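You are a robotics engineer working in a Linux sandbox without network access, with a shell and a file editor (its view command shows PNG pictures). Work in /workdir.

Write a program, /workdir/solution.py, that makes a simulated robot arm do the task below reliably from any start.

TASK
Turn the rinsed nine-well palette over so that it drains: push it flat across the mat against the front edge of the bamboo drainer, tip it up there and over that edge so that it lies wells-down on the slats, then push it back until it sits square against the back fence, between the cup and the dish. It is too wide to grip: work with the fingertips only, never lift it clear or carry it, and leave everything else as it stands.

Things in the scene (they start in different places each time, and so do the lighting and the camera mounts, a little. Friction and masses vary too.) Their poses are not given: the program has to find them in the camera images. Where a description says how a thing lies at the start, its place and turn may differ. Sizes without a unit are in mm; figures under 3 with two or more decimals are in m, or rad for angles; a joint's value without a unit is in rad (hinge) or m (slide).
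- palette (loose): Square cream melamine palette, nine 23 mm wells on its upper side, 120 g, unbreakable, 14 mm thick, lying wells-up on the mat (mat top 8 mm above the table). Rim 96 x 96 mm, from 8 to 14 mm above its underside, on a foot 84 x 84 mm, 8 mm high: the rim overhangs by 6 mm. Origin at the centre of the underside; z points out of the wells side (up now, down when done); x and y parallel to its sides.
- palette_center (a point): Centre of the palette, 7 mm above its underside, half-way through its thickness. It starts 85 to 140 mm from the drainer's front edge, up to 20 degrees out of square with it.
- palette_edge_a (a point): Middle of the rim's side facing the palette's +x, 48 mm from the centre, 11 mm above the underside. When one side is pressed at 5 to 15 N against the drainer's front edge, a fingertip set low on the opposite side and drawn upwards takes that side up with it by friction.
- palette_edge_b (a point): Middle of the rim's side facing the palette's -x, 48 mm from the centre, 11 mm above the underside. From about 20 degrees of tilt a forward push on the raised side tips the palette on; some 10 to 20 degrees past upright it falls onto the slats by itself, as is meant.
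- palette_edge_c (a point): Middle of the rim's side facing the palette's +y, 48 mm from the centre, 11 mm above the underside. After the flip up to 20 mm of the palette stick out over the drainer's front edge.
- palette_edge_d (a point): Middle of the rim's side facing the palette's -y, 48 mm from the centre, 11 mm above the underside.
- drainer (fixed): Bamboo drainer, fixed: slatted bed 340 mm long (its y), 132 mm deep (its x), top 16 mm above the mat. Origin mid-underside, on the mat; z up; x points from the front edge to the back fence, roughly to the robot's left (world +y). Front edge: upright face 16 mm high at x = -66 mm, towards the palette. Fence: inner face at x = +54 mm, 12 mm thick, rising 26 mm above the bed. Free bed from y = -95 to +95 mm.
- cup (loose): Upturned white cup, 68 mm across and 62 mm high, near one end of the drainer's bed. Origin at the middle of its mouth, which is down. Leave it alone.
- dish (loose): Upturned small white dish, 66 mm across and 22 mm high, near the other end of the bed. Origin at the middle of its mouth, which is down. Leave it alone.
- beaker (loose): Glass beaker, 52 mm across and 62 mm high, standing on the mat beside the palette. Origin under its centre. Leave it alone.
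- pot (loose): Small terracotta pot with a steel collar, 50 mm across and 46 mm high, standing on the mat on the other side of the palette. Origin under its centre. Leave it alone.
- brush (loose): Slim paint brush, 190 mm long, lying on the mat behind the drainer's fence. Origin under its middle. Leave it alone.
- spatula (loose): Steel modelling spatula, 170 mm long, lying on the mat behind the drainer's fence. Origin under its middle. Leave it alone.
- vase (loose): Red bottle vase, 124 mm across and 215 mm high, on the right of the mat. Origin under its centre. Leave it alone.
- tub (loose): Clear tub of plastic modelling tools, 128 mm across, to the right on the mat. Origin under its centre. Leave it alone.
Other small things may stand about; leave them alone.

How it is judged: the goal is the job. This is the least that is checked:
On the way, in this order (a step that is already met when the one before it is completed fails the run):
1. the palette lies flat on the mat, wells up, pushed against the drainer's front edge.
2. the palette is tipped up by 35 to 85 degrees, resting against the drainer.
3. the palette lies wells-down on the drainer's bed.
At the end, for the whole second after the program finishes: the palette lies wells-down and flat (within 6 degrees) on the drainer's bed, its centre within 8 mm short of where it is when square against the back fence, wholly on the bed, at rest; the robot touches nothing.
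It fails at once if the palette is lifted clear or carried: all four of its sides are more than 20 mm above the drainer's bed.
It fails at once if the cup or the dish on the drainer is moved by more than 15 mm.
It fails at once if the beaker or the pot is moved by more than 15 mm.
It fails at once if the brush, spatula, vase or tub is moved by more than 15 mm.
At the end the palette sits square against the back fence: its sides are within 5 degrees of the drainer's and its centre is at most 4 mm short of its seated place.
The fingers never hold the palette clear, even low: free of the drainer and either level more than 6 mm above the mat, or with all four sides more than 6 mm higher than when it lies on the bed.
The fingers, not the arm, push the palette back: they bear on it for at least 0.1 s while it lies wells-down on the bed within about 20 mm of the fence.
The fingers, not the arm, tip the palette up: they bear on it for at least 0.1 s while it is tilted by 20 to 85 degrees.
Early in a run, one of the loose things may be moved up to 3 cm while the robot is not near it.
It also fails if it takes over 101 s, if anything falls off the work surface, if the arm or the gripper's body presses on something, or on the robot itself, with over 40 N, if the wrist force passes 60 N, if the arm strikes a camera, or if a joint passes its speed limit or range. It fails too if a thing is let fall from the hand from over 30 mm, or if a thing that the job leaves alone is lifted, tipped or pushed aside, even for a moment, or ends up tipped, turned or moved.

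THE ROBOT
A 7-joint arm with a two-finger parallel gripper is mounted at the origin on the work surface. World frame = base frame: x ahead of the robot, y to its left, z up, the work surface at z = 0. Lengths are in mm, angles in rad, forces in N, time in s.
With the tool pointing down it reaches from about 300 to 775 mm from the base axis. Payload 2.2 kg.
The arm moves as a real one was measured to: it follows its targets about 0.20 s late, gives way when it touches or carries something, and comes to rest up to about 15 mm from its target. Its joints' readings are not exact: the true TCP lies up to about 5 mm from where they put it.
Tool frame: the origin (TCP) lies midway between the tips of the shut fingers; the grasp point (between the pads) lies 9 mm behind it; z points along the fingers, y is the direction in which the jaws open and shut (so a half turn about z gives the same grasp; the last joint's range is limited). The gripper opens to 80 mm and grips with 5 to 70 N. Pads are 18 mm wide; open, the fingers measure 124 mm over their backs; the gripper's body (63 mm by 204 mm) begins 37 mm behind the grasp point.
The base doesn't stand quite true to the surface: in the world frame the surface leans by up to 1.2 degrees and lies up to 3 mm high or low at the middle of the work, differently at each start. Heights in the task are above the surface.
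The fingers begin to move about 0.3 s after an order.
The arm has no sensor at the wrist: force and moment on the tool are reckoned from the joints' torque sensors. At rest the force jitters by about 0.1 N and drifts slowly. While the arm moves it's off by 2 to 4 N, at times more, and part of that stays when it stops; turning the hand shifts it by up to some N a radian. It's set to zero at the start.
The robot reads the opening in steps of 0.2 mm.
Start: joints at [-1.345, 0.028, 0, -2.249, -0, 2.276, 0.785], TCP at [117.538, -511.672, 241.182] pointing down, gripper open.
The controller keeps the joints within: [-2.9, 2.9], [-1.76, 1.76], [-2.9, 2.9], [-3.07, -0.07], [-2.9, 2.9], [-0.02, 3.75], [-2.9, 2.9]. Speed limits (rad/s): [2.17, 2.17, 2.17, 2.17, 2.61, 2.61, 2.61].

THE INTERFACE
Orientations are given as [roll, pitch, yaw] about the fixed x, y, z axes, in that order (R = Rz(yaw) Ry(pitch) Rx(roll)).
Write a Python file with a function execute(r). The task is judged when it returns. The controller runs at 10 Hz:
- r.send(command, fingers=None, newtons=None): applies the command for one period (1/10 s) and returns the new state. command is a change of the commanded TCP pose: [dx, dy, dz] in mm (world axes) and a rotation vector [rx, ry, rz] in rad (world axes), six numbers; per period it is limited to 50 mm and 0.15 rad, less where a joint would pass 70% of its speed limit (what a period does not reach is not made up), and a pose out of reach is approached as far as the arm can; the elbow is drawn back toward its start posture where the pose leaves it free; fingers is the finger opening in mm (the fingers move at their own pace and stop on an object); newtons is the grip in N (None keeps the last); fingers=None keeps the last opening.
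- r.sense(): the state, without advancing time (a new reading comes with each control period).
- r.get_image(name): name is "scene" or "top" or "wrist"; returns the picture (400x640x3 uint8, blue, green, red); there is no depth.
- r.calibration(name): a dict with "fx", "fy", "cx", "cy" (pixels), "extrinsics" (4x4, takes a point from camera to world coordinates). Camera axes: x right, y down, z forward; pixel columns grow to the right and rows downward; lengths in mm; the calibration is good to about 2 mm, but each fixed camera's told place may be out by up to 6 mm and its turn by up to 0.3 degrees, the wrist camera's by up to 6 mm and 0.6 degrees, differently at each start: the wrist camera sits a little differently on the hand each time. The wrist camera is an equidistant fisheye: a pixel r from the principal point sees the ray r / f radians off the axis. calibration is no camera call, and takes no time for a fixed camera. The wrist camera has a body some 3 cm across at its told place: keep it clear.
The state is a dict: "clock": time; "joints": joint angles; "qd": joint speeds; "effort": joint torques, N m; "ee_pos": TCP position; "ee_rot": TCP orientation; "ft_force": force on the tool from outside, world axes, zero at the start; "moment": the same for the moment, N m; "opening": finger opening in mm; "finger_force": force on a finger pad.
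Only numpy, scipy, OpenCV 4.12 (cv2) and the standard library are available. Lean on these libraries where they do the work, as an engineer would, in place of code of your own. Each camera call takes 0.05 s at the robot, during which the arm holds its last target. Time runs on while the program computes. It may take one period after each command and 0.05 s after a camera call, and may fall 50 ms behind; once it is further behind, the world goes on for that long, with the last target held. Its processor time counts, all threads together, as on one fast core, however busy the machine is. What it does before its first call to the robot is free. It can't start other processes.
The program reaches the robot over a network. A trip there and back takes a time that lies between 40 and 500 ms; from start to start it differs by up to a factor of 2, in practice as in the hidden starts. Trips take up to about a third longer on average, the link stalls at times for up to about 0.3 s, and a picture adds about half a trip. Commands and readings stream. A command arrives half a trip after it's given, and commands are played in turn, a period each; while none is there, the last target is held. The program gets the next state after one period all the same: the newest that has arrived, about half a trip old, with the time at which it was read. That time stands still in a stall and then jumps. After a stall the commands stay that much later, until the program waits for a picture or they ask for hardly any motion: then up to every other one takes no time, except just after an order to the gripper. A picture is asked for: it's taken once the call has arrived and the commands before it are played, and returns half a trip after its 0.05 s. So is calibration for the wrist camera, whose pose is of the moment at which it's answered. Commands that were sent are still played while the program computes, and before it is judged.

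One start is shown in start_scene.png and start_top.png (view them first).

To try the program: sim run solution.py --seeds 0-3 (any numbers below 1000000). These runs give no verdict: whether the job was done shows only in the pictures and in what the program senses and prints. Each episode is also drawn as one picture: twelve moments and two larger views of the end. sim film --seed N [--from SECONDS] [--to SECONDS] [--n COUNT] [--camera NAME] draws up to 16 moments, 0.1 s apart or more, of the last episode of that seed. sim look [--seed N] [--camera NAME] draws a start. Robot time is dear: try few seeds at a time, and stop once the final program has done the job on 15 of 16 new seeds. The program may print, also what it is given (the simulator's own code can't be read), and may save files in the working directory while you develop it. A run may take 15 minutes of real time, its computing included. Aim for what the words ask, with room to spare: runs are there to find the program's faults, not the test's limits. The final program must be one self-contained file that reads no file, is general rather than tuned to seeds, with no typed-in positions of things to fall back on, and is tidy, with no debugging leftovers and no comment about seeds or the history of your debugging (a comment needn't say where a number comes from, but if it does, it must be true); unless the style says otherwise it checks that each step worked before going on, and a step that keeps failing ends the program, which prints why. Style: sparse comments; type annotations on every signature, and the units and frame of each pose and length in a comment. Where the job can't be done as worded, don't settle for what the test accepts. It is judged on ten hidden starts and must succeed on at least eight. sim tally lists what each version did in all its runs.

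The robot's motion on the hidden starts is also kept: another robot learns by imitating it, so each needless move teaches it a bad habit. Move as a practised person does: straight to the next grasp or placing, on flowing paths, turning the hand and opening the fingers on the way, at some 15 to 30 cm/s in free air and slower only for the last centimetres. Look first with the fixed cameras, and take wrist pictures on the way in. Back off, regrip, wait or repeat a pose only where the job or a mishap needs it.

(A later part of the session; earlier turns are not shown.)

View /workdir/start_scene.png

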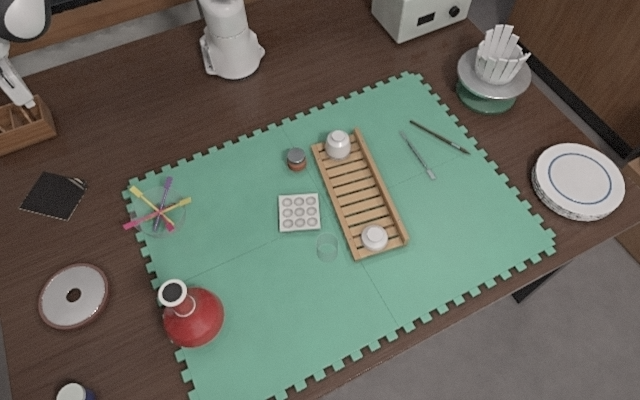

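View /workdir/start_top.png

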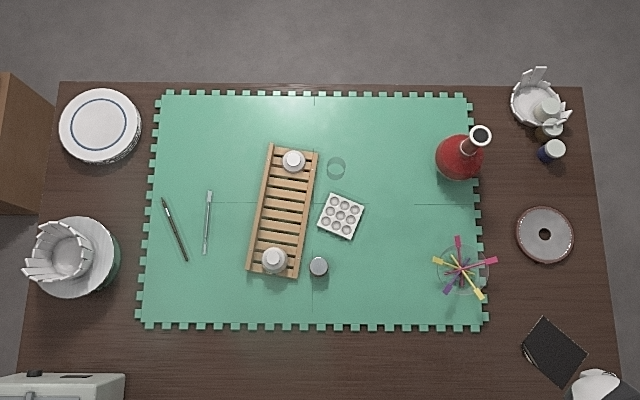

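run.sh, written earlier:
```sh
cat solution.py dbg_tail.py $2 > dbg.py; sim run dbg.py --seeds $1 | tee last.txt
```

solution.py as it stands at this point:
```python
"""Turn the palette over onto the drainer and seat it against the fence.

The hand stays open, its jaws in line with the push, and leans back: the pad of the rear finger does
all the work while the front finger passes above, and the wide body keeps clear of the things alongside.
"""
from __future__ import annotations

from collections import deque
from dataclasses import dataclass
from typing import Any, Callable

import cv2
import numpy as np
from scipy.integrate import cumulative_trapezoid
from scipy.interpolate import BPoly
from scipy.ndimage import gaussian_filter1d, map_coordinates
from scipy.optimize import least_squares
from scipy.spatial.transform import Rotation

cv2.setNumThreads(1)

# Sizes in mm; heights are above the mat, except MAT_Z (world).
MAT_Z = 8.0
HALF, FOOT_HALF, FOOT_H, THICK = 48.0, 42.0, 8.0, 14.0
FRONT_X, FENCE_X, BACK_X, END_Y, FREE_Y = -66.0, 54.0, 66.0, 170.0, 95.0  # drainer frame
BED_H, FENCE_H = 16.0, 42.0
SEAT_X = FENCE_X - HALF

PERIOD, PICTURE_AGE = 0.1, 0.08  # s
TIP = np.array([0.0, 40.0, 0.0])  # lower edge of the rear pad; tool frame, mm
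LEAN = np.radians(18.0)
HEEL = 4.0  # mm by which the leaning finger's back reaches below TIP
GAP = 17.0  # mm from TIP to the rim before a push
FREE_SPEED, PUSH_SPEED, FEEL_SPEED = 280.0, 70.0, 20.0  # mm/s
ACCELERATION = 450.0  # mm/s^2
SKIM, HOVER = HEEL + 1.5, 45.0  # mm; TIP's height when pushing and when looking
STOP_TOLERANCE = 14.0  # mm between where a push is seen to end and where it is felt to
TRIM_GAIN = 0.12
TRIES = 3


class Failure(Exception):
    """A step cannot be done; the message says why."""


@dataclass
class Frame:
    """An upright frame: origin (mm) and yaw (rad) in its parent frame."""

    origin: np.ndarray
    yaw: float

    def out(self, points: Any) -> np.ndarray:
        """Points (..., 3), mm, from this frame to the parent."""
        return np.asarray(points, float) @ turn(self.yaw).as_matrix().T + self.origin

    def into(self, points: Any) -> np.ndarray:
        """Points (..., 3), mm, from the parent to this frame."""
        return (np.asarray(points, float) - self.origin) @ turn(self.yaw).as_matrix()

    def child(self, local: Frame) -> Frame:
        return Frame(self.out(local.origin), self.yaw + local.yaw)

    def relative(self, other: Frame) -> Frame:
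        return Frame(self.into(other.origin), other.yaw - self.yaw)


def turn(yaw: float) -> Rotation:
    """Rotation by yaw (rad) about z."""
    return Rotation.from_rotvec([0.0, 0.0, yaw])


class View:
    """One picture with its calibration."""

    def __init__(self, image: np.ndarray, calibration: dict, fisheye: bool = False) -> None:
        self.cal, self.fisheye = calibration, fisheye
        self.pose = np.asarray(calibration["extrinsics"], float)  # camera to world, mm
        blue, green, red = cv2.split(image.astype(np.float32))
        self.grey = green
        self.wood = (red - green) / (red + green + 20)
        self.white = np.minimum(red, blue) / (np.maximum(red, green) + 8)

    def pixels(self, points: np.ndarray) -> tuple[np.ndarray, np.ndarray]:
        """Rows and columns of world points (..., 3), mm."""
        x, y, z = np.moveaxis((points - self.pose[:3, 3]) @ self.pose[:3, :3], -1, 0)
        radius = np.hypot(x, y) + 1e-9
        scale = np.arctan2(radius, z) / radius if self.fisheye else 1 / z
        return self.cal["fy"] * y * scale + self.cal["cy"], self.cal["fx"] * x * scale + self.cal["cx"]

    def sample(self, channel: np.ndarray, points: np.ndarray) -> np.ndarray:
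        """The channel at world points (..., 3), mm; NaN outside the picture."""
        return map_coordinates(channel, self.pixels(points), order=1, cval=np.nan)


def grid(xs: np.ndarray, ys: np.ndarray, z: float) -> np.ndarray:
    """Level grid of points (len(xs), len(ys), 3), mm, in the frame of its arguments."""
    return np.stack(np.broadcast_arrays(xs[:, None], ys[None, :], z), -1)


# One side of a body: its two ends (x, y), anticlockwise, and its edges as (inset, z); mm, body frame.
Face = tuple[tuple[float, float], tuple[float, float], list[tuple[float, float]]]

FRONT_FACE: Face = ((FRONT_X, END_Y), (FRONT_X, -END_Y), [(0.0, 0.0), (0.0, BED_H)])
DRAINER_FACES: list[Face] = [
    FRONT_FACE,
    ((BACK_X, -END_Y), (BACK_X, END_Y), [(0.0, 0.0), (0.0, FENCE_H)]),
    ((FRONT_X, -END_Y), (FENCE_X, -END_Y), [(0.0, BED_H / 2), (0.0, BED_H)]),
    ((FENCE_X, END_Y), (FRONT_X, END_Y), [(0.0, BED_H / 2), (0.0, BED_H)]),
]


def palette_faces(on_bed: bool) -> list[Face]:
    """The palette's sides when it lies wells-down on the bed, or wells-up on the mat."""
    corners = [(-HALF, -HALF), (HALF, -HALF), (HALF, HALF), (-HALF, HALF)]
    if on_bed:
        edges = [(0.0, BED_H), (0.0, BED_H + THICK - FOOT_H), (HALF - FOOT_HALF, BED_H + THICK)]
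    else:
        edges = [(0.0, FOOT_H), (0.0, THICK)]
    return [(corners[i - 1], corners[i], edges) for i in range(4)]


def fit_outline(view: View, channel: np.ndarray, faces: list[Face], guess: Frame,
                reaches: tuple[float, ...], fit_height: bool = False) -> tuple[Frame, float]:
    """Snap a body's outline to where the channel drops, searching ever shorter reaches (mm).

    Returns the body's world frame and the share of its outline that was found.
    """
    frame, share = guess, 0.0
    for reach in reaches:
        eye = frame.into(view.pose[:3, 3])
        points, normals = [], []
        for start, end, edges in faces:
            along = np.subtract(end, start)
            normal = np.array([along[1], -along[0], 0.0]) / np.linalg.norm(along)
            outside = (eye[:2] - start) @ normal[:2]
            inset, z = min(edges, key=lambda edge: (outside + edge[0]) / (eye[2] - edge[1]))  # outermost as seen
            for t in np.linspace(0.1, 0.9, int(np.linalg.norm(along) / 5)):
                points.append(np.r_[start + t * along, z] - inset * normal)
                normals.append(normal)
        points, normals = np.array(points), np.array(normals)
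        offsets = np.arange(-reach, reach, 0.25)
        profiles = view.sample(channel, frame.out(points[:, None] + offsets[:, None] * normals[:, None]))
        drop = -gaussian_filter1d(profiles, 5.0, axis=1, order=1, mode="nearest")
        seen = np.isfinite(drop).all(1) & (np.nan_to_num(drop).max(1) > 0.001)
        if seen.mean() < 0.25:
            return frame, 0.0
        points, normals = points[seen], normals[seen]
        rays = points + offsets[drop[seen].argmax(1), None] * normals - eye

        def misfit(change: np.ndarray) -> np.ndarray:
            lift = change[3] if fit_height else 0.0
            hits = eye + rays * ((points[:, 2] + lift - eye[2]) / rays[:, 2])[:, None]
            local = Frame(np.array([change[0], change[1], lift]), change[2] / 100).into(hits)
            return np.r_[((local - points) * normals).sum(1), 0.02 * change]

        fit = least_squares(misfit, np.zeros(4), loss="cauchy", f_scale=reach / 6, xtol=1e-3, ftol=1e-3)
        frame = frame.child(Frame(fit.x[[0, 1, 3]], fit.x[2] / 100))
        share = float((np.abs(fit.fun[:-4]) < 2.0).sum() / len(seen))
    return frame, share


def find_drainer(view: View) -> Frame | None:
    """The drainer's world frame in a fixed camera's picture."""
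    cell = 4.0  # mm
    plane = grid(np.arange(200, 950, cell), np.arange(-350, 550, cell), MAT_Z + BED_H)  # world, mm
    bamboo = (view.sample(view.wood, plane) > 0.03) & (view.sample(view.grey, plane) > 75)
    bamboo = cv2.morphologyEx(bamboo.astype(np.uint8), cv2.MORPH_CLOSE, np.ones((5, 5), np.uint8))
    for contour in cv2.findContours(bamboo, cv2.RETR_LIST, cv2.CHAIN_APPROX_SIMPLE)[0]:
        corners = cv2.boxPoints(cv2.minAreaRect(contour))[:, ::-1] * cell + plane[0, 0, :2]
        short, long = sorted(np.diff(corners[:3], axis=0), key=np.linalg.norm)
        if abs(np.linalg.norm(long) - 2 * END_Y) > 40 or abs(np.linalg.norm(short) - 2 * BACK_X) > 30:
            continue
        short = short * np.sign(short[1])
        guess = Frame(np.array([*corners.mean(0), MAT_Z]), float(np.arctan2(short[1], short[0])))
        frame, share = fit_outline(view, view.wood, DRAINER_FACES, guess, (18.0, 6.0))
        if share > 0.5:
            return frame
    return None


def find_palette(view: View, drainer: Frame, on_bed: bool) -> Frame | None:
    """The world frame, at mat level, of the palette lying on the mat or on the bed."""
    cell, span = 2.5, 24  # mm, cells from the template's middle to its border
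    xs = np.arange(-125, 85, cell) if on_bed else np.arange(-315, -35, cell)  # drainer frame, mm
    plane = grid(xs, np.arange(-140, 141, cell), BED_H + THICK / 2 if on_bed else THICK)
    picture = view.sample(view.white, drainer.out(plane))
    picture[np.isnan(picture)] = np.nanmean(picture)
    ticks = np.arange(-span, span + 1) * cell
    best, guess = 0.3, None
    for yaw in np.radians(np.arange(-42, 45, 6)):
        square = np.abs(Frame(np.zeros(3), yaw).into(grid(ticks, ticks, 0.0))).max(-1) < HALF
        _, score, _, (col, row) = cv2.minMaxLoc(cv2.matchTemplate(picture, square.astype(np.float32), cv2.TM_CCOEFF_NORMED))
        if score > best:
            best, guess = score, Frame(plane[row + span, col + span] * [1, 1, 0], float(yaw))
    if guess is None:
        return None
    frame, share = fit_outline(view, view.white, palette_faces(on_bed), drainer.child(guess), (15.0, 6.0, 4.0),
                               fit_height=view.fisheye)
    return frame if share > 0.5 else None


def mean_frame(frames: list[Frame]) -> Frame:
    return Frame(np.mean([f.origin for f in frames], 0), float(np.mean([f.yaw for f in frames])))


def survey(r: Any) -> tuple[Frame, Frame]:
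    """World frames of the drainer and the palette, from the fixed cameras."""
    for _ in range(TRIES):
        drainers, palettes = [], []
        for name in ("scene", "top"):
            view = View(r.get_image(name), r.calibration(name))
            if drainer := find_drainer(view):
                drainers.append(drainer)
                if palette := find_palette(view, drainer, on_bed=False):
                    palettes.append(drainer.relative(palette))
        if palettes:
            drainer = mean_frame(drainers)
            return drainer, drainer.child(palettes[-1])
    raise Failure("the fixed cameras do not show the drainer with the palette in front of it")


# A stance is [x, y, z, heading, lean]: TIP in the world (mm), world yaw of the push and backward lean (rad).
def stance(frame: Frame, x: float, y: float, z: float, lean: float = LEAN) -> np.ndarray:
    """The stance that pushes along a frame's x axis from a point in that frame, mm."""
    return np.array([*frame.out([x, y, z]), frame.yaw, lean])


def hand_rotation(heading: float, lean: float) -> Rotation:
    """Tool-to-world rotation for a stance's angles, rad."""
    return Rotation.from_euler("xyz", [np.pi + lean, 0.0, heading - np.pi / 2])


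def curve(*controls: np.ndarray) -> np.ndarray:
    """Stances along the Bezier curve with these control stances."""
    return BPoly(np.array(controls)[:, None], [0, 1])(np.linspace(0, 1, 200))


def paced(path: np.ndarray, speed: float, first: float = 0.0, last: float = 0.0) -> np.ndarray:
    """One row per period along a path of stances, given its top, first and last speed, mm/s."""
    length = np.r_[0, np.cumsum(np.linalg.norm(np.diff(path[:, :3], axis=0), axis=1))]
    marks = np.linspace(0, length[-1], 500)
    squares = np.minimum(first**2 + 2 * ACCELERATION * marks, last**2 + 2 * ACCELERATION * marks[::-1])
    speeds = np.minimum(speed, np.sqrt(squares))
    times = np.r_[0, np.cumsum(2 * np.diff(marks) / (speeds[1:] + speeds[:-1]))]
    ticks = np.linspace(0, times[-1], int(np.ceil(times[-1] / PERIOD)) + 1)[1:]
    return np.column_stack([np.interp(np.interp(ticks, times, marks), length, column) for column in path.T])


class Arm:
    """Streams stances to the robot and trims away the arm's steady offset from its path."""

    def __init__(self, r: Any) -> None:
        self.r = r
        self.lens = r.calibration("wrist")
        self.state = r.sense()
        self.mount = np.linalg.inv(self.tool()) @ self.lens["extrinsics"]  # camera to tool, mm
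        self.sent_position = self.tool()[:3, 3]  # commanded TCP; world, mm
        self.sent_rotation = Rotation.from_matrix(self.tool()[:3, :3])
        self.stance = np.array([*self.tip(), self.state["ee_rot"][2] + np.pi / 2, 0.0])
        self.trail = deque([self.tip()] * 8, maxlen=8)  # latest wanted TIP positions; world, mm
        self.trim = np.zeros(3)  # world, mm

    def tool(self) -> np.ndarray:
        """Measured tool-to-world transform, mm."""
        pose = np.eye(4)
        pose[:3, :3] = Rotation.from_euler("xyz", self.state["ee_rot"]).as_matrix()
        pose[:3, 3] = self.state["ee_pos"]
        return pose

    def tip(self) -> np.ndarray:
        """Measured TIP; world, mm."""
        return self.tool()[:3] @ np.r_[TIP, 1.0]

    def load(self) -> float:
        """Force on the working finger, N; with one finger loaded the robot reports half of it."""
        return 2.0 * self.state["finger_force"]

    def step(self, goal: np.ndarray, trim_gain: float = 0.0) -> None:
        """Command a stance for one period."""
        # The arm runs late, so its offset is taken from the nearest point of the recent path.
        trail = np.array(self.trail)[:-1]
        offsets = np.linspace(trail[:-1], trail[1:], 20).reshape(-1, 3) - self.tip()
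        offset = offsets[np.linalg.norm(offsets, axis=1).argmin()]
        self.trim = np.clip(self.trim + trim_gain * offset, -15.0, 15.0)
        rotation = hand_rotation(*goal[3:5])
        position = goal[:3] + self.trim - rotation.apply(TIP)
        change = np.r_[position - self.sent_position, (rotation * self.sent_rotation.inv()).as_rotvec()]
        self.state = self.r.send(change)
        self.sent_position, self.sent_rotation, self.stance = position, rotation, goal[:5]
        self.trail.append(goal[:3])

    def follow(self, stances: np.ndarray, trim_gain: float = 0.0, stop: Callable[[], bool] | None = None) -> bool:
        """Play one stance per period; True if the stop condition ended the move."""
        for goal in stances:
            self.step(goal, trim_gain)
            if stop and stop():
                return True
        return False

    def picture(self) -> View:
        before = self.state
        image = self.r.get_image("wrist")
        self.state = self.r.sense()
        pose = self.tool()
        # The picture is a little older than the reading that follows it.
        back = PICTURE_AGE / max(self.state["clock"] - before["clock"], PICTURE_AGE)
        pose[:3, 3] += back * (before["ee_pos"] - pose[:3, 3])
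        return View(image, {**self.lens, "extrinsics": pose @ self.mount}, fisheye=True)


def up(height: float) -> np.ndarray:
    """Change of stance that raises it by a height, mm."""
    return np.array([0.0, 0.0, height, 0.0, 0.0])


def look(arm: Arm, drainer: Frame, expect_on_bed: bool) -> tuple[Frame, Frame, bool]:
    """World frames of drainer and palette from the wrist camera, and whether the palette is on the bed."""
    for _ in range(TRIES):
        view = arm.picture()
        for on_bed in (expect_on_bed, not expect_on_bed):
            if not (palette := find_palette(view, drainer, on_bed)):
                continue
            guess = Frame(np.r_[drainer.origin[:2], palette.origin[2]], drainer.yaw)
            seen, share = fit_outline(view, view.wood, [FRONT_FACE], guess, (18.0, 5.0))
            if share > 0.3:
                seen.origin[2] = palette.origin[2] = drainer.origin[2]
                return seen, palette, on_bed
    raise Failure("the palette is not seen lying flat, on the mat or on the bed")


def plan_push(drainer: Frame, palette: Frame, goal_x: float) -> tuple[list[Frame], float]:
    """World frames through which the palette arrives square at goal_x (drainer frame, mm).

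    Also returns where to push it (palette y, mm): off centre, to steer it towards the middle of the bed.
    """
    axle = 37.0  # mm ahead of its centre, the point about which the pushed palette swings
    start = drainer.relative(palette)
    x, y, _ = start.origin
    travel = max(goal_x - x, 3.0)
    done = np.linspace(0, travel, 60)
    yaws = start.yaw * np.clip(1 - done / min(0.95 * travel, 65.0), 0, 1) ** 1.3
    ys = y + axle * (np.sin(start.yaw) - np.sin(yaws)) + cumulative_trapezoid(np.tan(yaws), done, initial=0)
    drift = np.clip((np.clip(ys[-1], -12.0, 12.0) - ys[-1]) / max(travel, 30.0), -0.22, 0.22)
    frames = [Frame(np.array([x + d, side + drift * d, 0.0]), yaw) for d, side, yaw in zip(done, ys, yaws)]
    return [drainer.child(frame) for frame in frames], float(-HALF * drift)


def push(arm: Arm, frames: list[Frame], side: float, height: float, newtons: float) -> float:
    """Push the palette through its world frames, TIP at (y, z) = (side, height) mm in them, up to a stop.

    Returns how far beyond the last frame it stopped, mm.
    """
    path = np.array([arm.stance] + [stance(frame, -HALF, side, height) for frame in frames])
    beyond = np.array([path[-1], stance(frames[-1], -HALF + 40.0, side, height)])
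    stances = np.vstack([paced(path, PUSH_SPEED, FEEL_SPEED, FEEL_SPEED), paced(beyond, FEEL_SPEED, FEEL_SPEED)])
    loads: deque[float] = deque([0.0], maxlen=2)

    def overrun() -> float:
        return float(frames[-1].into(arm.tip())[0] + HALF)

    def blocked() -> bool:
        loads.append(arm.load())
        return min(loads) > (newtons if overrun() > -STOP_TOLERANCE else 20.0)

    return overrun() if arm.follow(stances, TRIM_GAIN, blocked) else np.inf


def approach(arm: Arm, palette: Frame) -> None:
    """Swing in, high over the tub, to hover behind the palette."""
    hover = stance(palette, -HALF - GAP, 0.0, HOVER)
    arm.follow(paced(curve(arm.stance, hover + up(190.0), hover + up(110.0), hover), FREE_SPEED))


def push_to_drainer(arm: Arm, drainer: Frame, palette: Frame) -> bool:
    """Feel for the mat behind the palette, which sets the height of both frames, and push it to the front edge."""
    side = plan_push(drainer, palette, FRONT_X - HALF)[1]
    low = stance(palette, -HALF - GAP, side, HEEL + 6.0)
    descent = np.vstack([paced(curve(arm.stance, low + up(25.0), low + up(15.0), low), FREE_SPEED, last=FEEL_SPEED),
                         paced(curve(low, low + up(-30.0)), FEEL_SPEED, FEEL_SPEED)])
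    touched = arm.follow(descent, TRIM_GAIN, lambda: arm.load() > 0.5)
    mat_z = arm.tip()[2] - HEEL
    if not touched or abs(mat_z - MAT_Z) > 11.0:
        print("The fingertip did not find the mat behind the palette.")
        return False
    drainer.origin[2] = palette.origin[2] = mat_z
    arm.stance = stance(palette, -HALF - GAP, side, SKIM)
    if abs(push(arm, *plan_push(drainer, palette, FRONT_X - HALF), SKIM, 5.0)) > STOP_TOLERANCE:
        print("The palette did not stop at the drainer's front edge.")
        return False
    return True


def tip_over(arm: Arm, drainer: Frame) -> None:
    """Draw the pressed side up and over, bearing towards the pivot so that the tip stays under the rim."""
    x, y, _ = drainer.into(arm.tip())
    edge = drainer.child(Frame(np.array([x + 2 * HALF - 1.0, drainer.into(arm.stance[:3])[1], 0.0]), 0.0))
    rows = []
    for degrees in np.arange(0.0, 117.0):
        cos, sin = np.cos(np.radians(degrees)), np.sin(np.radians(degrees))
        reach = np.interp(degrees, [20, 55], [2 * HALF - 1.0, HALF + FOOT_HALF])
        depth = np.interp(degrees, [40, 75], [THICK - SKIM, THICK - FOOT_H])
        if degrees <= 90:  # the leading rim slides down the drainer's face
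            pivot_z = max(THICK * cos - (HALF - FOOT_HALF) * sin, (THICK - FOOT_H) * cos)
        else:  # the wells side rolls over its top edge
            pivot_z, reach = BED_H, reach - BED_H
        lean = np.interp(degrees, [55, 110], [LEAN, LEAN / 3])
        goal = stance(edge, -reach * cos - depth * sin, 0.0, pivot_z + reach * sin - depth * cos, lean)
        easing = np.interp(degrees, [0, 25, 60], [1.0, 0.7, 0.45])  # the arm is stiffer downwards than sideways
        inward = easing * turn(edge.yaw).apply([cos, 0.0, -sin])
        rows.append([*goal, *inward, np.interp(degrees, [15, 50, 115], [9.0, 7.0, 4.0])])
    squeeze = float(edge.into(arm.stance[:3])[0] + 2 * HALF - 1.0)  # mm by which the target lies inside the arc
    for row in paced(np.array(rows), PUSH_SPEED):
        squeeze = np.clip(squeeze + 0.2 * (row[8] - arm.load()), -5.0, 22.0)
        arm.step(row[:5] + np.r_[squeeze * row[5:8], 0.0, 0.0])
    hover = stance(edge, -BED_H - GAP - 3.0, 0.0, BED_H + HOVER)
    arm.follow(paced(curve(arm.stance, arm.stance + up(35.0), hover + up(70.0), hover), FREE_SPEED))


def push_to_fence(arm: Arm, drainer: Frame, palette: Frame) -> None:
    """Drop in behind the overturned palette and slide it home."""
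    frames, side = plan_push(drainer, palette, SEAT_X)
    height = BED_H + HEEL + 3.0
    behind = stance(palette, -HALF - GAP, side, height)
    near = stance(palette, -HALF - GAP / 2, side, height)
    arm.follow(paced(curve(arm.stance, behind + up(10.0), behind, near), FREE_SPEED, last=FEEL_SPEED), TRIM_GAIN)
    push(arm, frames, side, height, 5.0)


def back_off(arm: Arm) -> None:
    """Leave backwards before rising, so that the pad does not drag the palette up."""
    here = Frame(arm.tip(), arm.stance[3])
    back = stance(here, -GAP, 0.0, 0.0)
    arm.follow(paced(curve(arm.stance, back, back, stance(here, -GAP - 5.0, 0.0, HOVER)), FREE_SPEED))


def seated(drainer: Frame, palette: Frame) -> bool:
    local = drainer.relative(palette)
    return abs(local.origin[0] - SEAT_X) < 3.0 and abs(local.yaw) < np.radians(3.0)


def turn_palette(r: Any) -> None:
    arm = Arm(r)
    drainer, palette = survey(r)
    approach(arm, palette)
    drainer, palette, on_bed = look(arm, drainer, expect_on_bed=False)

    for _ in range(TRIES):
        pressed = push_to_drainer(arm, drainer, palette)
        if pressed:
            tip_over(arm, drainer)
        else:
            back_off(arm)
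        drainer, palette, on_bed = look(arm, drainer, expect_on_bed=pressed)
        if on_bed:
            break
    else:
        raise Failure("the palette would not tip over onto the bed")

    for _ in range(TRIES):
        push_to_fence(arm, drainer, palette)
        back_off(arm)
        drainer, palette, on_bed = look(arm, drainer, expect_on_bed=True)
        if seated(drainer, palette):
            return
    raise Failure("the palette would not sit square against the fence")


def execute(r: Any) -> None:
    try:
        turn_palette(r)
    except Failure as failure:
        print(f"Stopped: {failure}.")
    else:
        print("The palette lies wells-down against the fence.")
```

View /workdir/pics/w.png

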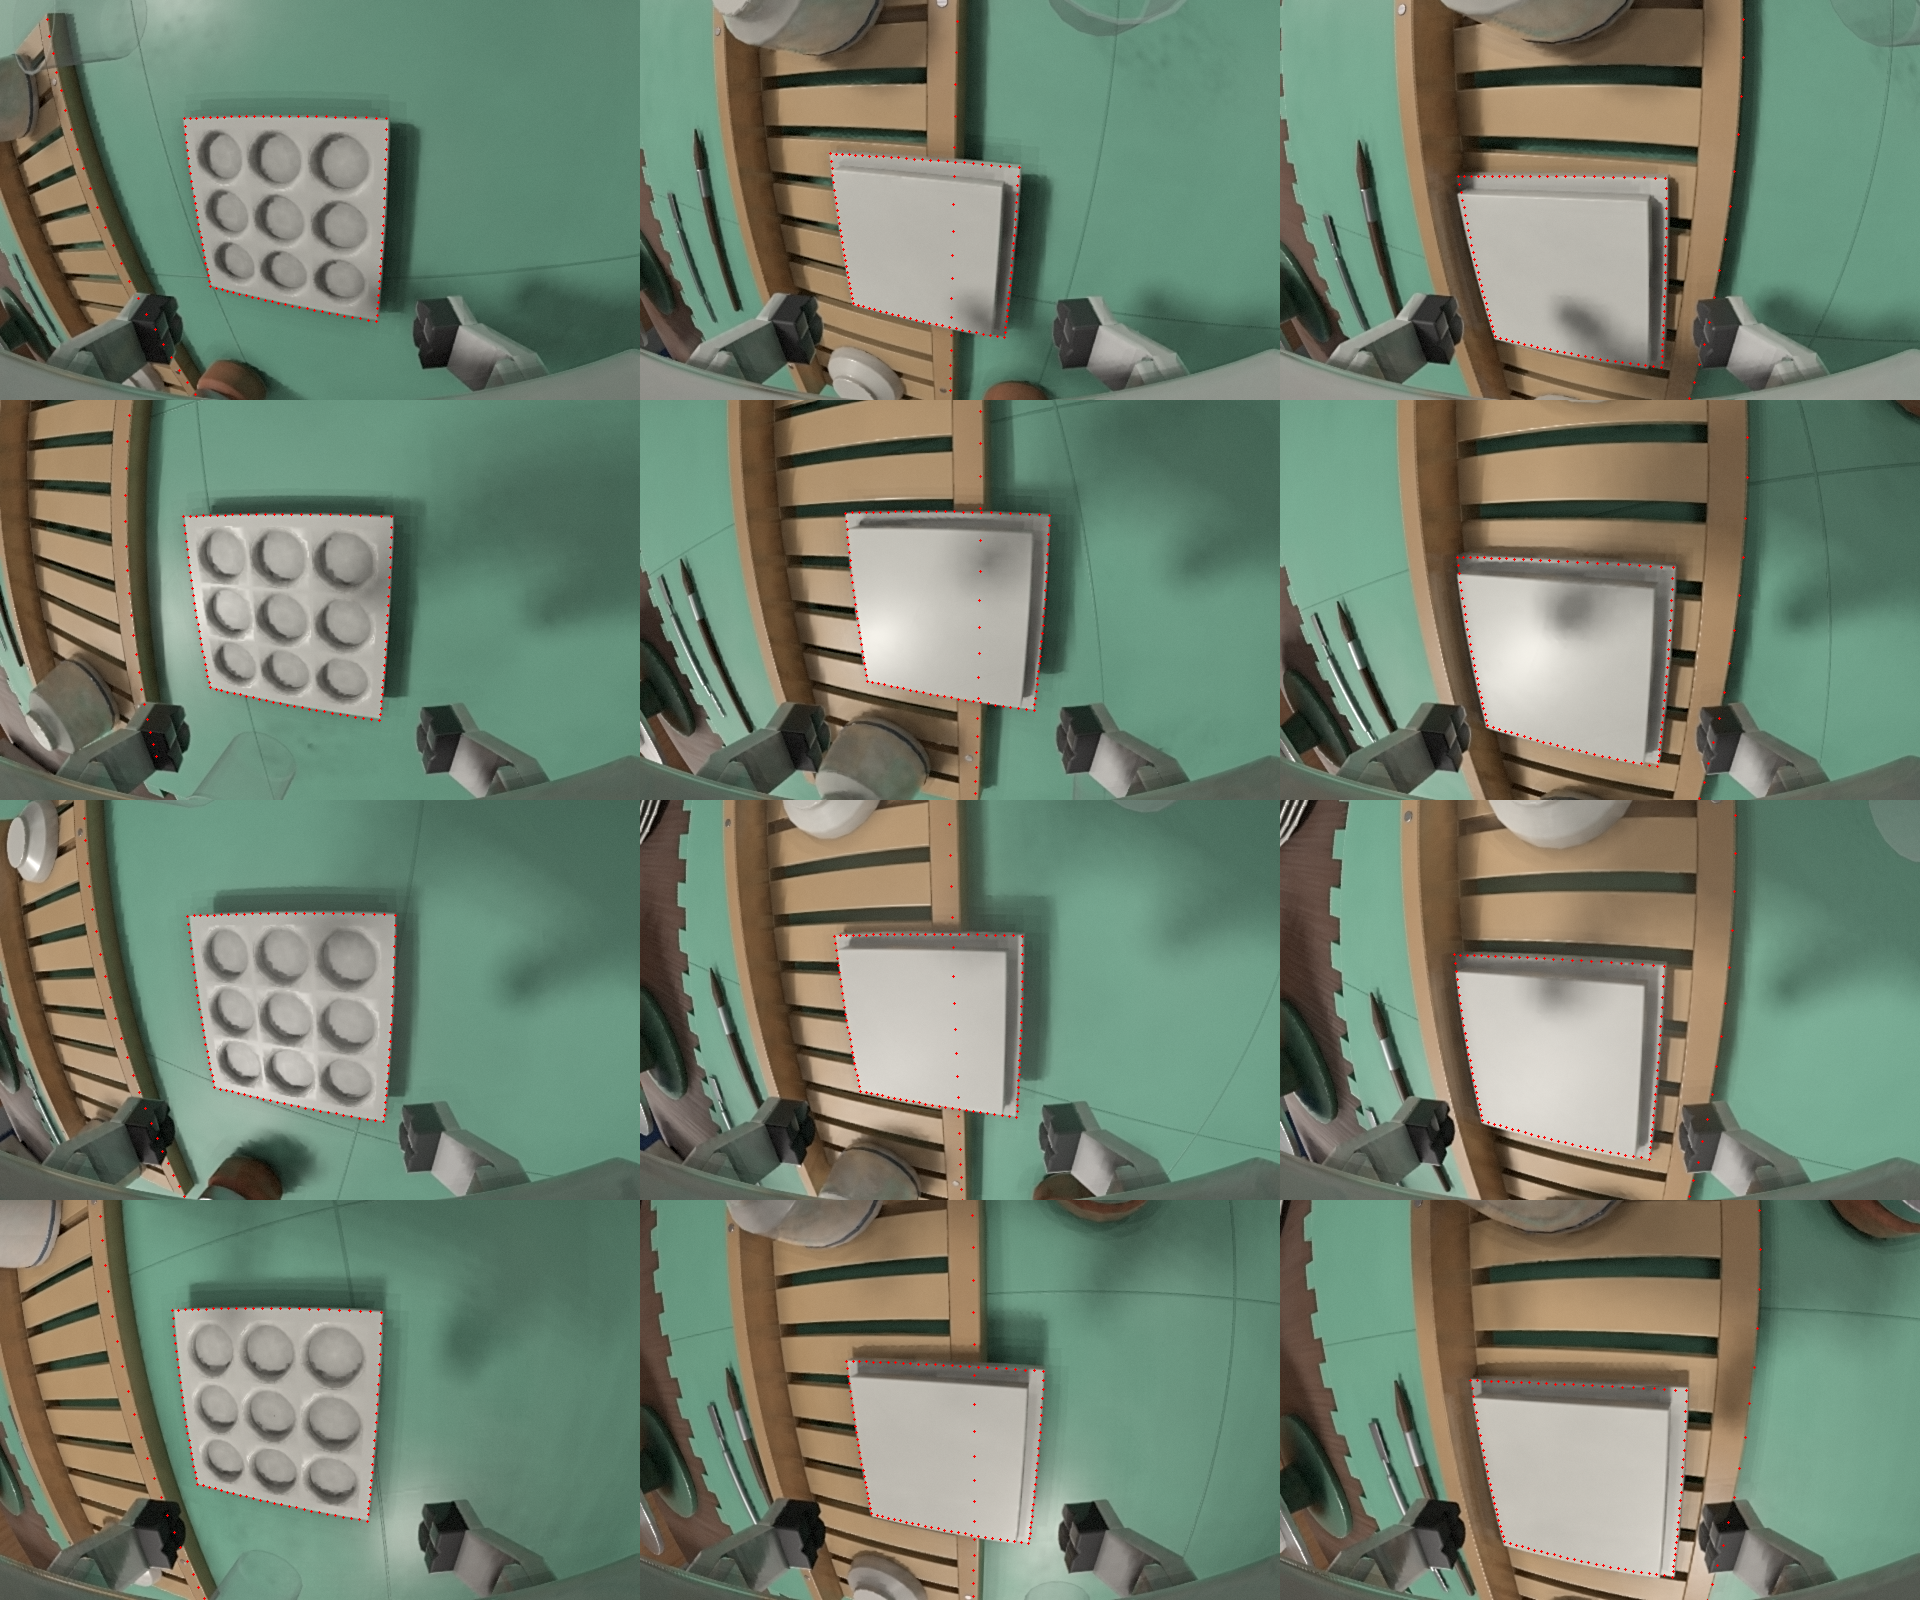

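```bash
cd /workdir; python3 - <<'E'
s=open('solution.py').read()
def rep(a,b):
    global s
    assert a in s,a
    s=s.replace(a,b)
def between(a,b,t):
    global s
    i=s.index(a);j=s.index(b,i);s=s[:i]+t+s[j:]
between("        before = self.state","\n\ndef up(",'''        image = self.r.get_image("wrist")
        self.state = self.r.sense()
        return View(image, {**self.lens, "extrinsics": self.tool() @ self.mount}, fisheye=True)
''')
rep("PERIOD, PICTURE_AGE = 0.1, 0.08  # s","PERIOD = 0.1  # s")
between("        # The arm runs late","        rotation = hand_rotation",'''        if self.load() < 2.5:
            # The arm runs late, so its offset is taken from the nearest point of the recent path.
            trail = np.array(self.trail)[:-1]
            offsets = np.linspace(trail[:-1], trail[1:], 20).reshape(-1, 3) - self.tip()
            offset = offsets[np.linalg.norm(offsets, axis=1).argmin()]
            self.trim = np.clip(self.trim + trim_gain * offset, -15.0, 15.0)
''')
rep("    return frame if share > 0.5 else None","    return frame if share > 0.5 and abs(frame.origin[2] - drainer.origin[2]) < 25.0 else None")
between("def look(","def plan_push",'''def look(arm: Arm, drainer: Frame, expect_on_bed: bool) -> tuple[Frame, Frame, bool]:
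    """World frames of drainer and palette from the wrist camera, and whether the palette is on the bed."""
    for _ in range(TRIES):
        view = arm.picture()
        for on_bed in (expect_on_bed, not expect_on_bed):
            if not (palette := find_palette(view, drainer, on_bed)):
                continue
            seen = Frame(np.r_[drainer.origin[:2], palette.origin[2]], drainer.yaw)
            if on_bed:
                seen, _ = fit_outline(view, view.wood, [FRONT_FACE], seen, (18.0, 5.0))
            seen.origin[2] = palette.origin[2] = drainer.origin[2]
            return seen, palette, on_bed
    raise Failure("the palette is not seen lying flat, on the mat or on the bed")


def swoop(arm: Arm, *controls: np.ndarray) -> None:
    """Curve past these control stances to the last, ending slowly and straight down for a steady picture."""
    *via, hover = controls
    above, sink = hover + up(12.0), 50.0  # mm/s
    arm.follow(paced(curve(arm.stance, *via, above), FREE_SPEED, last=sink))
    arm.follow(paced(curve(above, hover), sink, first=sink))


''')
rep("arm.follow(paced(curve(arm.stance, hover + up(190.0), hover + up(110.0), hover), FREE_SPEED))","swoop(arm, hover + up(190.0), hover + up(110.0), hover)")
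rep("    arm.follow(paced(curve(arm.stance, arm.stance + up(35.0), hover + up(70.0), hover), FREE_SPEED))","    release = stance(Frame(arm.stance[:3], edge.yaw), 6.0, 0.0, 28.0, arm.stance[4])\n    swoop(arm, release, hover + up(60.0), hover)")
rep("[0, 25, 60], [1.0, 0.7, 0.45])  # the arm is stiffer downwards than sideways","[0, 25, 60, 95, 116], [1.0, 0.7, 0.45, 0.35, 0.0])")
rep("        easing =","        # The arm is stiffer downwards than sideways, and the last degrees let the palette go.\n        easing =")
rep("goal_x: float) -> tuple[list[Frame], float]:","goal_x: float, leeway: float) -> tuple[list[Frame], float]:")
rep("off centre, to steer it towards the middle of the bed.","off centre, to steer it to within leeway (mm) of the bed's middle.")
rep("-12.0, 12.0","-leeway, leeway")
rep("plan_push(drainer, palette, FRONT_X - HALF)[1]","plan_push(drainer, palette, FRONT_X - HALF, 12.0)")
rep("    side = plan_push","    frames, side = plan_push")
rep("    drainer.origin[2] = palette.origin[2] = mat_z\n","    for frame in (drainer, palette, *frames):\n        frame.origin[2] = mat_z\n")
rep("*plan_push(drainer, palette, FRONT_X - HALF), SKIM, 5.0)","frames, side, SKIM)")
rep("height: float, newtons: float)","height: float)")
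rep("(newtons if overrun() > -STOP_TOLERANCE else 20.0)","(STOP_LOAD if overrun() > -STOP_TOLERANCE else SNAG_LOAD)")
rep("STOP_TOLERANCE = 14.0","STOP_LOAD, SNAG_LOAD = 5.0, 20.0  # N\nSTOP_TOLERANCE = 16.0")
rep("-HALF + 40.0, side, height)])","-HALF + 45.0, side, height + 5.0)])")
rep("    beyond =","    # Pressing makes the soft arm bear down too, so the target rises a little beyond the end.\n    beyond =")
between("def push_to_fence","def back_off",'''def push_to_fence(arm: Arm, drainer: Frame, palette: Frame, height: float) -> bool:
    """Drop in behind the overturned palette, TIP at a height (mm) above the mat, and slide it up to a stop."""
    frames, side = plan_push(drainer, palette, SEAT_X, 25.0)
    behind = stance(palette, -HALF - GAP, side, height)
    near = stance(palette, -HALF - GAP / 2, side, height)
    arm.follow(paced(curve(arm.stance, behind + up(10.0), behind, near), PUSH_SPEED, last=FEEL_SPEED), TRIM_GAIN)
    return bool(np.isfinite(push(arm, frames, side, height)))


def square_up(arm: Arm, drainer: Frame) -> None:
    """While still pressing, swing a palette that has jammed askew about its corner on the fence."""
    for _ in range(TRIES):
        drainer, palette, _ = look(arm, drainer, expect_on_bed=True)
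        if seated(drainer, palette, 2.0, 1.5):
            return
        local = drainer.relative(palette)
        ahead = np.clip(SEAT_X - local.origin[0], 0.0, 8.0)
        aside = np.clip(2.6 * HALF * local.yaw, -15.0, 15.0)
        goal = stance(Frame(arm.stance[:3], drainer.yaw), ahead, aside, 0.0)
        arm.follow(np.vstack([paced(curve(arm.stance, goal), FEEL_SPEED), [goal] * 3]))


''')
between("def seated","def turn_palette",'''def seated(drainer: Frame, palette: Frame, gap: float, degrees: float) -> bool:
    """Whether the palette is within a gap (mm) of its seat and square to within so many degrees."""
    local = drainer.relative(palette)
    return SEAT_X - local.origin[0] < gap and abs(np.degrees(local.yaw)) < degrees


''')
rep('''    for _ in range(TRIES):
        push_to_fence(arm, drainer, palette)
        back_off(arm)
''','''    height = BED_H + HEEL + 3.0
    for _ in range(TRIES):
        try:
            if push_to_fence(arm, drainer, palette, height):
                square_up(arm, drainer)
            else:
                print("The fingertip passed over the palette.")
                height -= 3.0
        finally:
            back_off(arm)
''')
rep("if seated(drainer, palette):","if seated(drainer, palette, 2.8, 3.0):")
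open('solution.py','w').write(s)
E
bash run.sh 3,4,5,7
```

```text
seed 3: ran (21.73 s)
  peaks (forces smoothed over 0.04 s; joint_speed as a share of its limit): {'wrist_N': 11.69, 'joint_speed': 0.31}
  printed:
    survey D [624.  146.5   8. ] 92.5 rel [-198.5   -6.6] -13.3
    look t=4.8 n=1 D [624.  146.5   8. ] 92.5 rel [-198.    -7.6] -13.1 False
    look t=13.6 n=2 D [623.8 151.9   9.2] 92.8 rel [-49.6  -3.7] 0.4 True
    look t=17.1 n=3 D [623.8 150.4   9.2] 92.0 rel [ 4.9 -0.8] 2.0 True
    look t=18.1 n=4 D [623.8 150.5   9.2] 92.1 rel [ 4.9 -0.3] 1.8 True
    look t=19.1 n=5 D [623.8 150.5   9.2] 92.0 rel [5.7 0.7] 0.6 True
    look t=20.3 n=6 D [623.9 149.2   9.2] 92.6 rel [ 6.9 -0.2] 0.5 True
    The palette lies wells-down against the fence.
    log 624_147
seed 4: ran (20.12 s)
  peaks (forces smoothed over 0.04 s; joint_speed as a share of its limit): {'wrist_N': 14.25, 'joint_speed': 0.45}
  printed:
    survey D [523.9 184.3   8. ] 77.7 rel [-172.1   -7.1] -12.9
    look t=4.4 n=1 D [523.9 184.3   8. ] 77.7 rel [-169.9  -15.7] -12.3 False
    look t=12.0 n=2 D [524.8 188.4  14.5] 78.4 rel [-48.7 -11. ] 0.4 True
    look t=15.3 n=3 D [524.5 187.3  14.5] 78.7 rel [  4.6 -11.2] 1.9 True
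    look t=16.1 n=4 D [524.5 187.2  14.5] 78.8 rel [  4.8 -11.2] 1.7 True
    look t=17.0 n=5 D [524.5 187.3  14.5] 78.7 rel [  4.7 -11.2] 1.9 True
    look t=18.8 n=6 D [524.4 186.8  14.5] 78.8 rel [  5.  -10.3] 1.4 True
    The palette lies wells-down against the fence.
    log 524_184
seed 5: ran (19.35 s)
  peaks (forces smoothed over 0.04 s; joint_speed as a share of its limit): {'wrist_N': 12.82, 'joint_speed': 0.3}
  printed:
    survey D [635.4 149.    8. ] 83.7 rel [-201.4   -5.7] -18.3
    look t=4.7 n=1 D [635.4 149.    8. ] 83.7 rel [-201.9  -14.6] -18.0 False
    look t=13.3 n=2 D [636.1 154.9   8. ] 83.0 rel [-49.3  -2.7] 2.0 True
    look t=16.7 n=3 D [635.8 152.5   8. ] 83.5 rel [5. 7.] 0.9 True
    look t=18.0 n=4 D [635.6 151.4   8. ] 83.9 rel [6.5 7.2] 1.1 True
    The palette lies wells-down against the fence.
    log 635_149
seed 7: ran (19.03 s)
  peaks (forces smoothed over 0.04 s; joint_speed as a share of its limit): {'wrist_N': 14.5, 'joint_speed': 0.38}
  printed:
    survey D [604.4 245.5   8. ] 82.3 rel [-189.8   19.2] 12.2
    look t=4.8 n=1 D [604.4 245.5   8. ] 82.3 rel [-188.7   12. ] 13.9 False
    look t=13.4 n=2 D [604.9 248.6  11.5] 82.3 rel [-49.2  21.9] 1.8 True
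    look t=16.4 n=3 D [604.6 246.8  11.5] 82.5 rel [ 5.1 22. ] 1.3 True
    look t=17.6 n=4 D [604.5 246.   11.5] 82.9 rel [ 6.1 22.4] 1.5 True
    The palette lies wells-down against the fence.
    log 604_246
seed 3 drawn, picture: /workdir/pics/film_20_3.png
seed 4 drawn, picture: /workdir/pics/film_20_4.png
seed 5 drawn, picture: /workdir/pics/film_20_5.png
seed 7 drawn, picture: /workdir/pics/film_20_7.png
4 run
```

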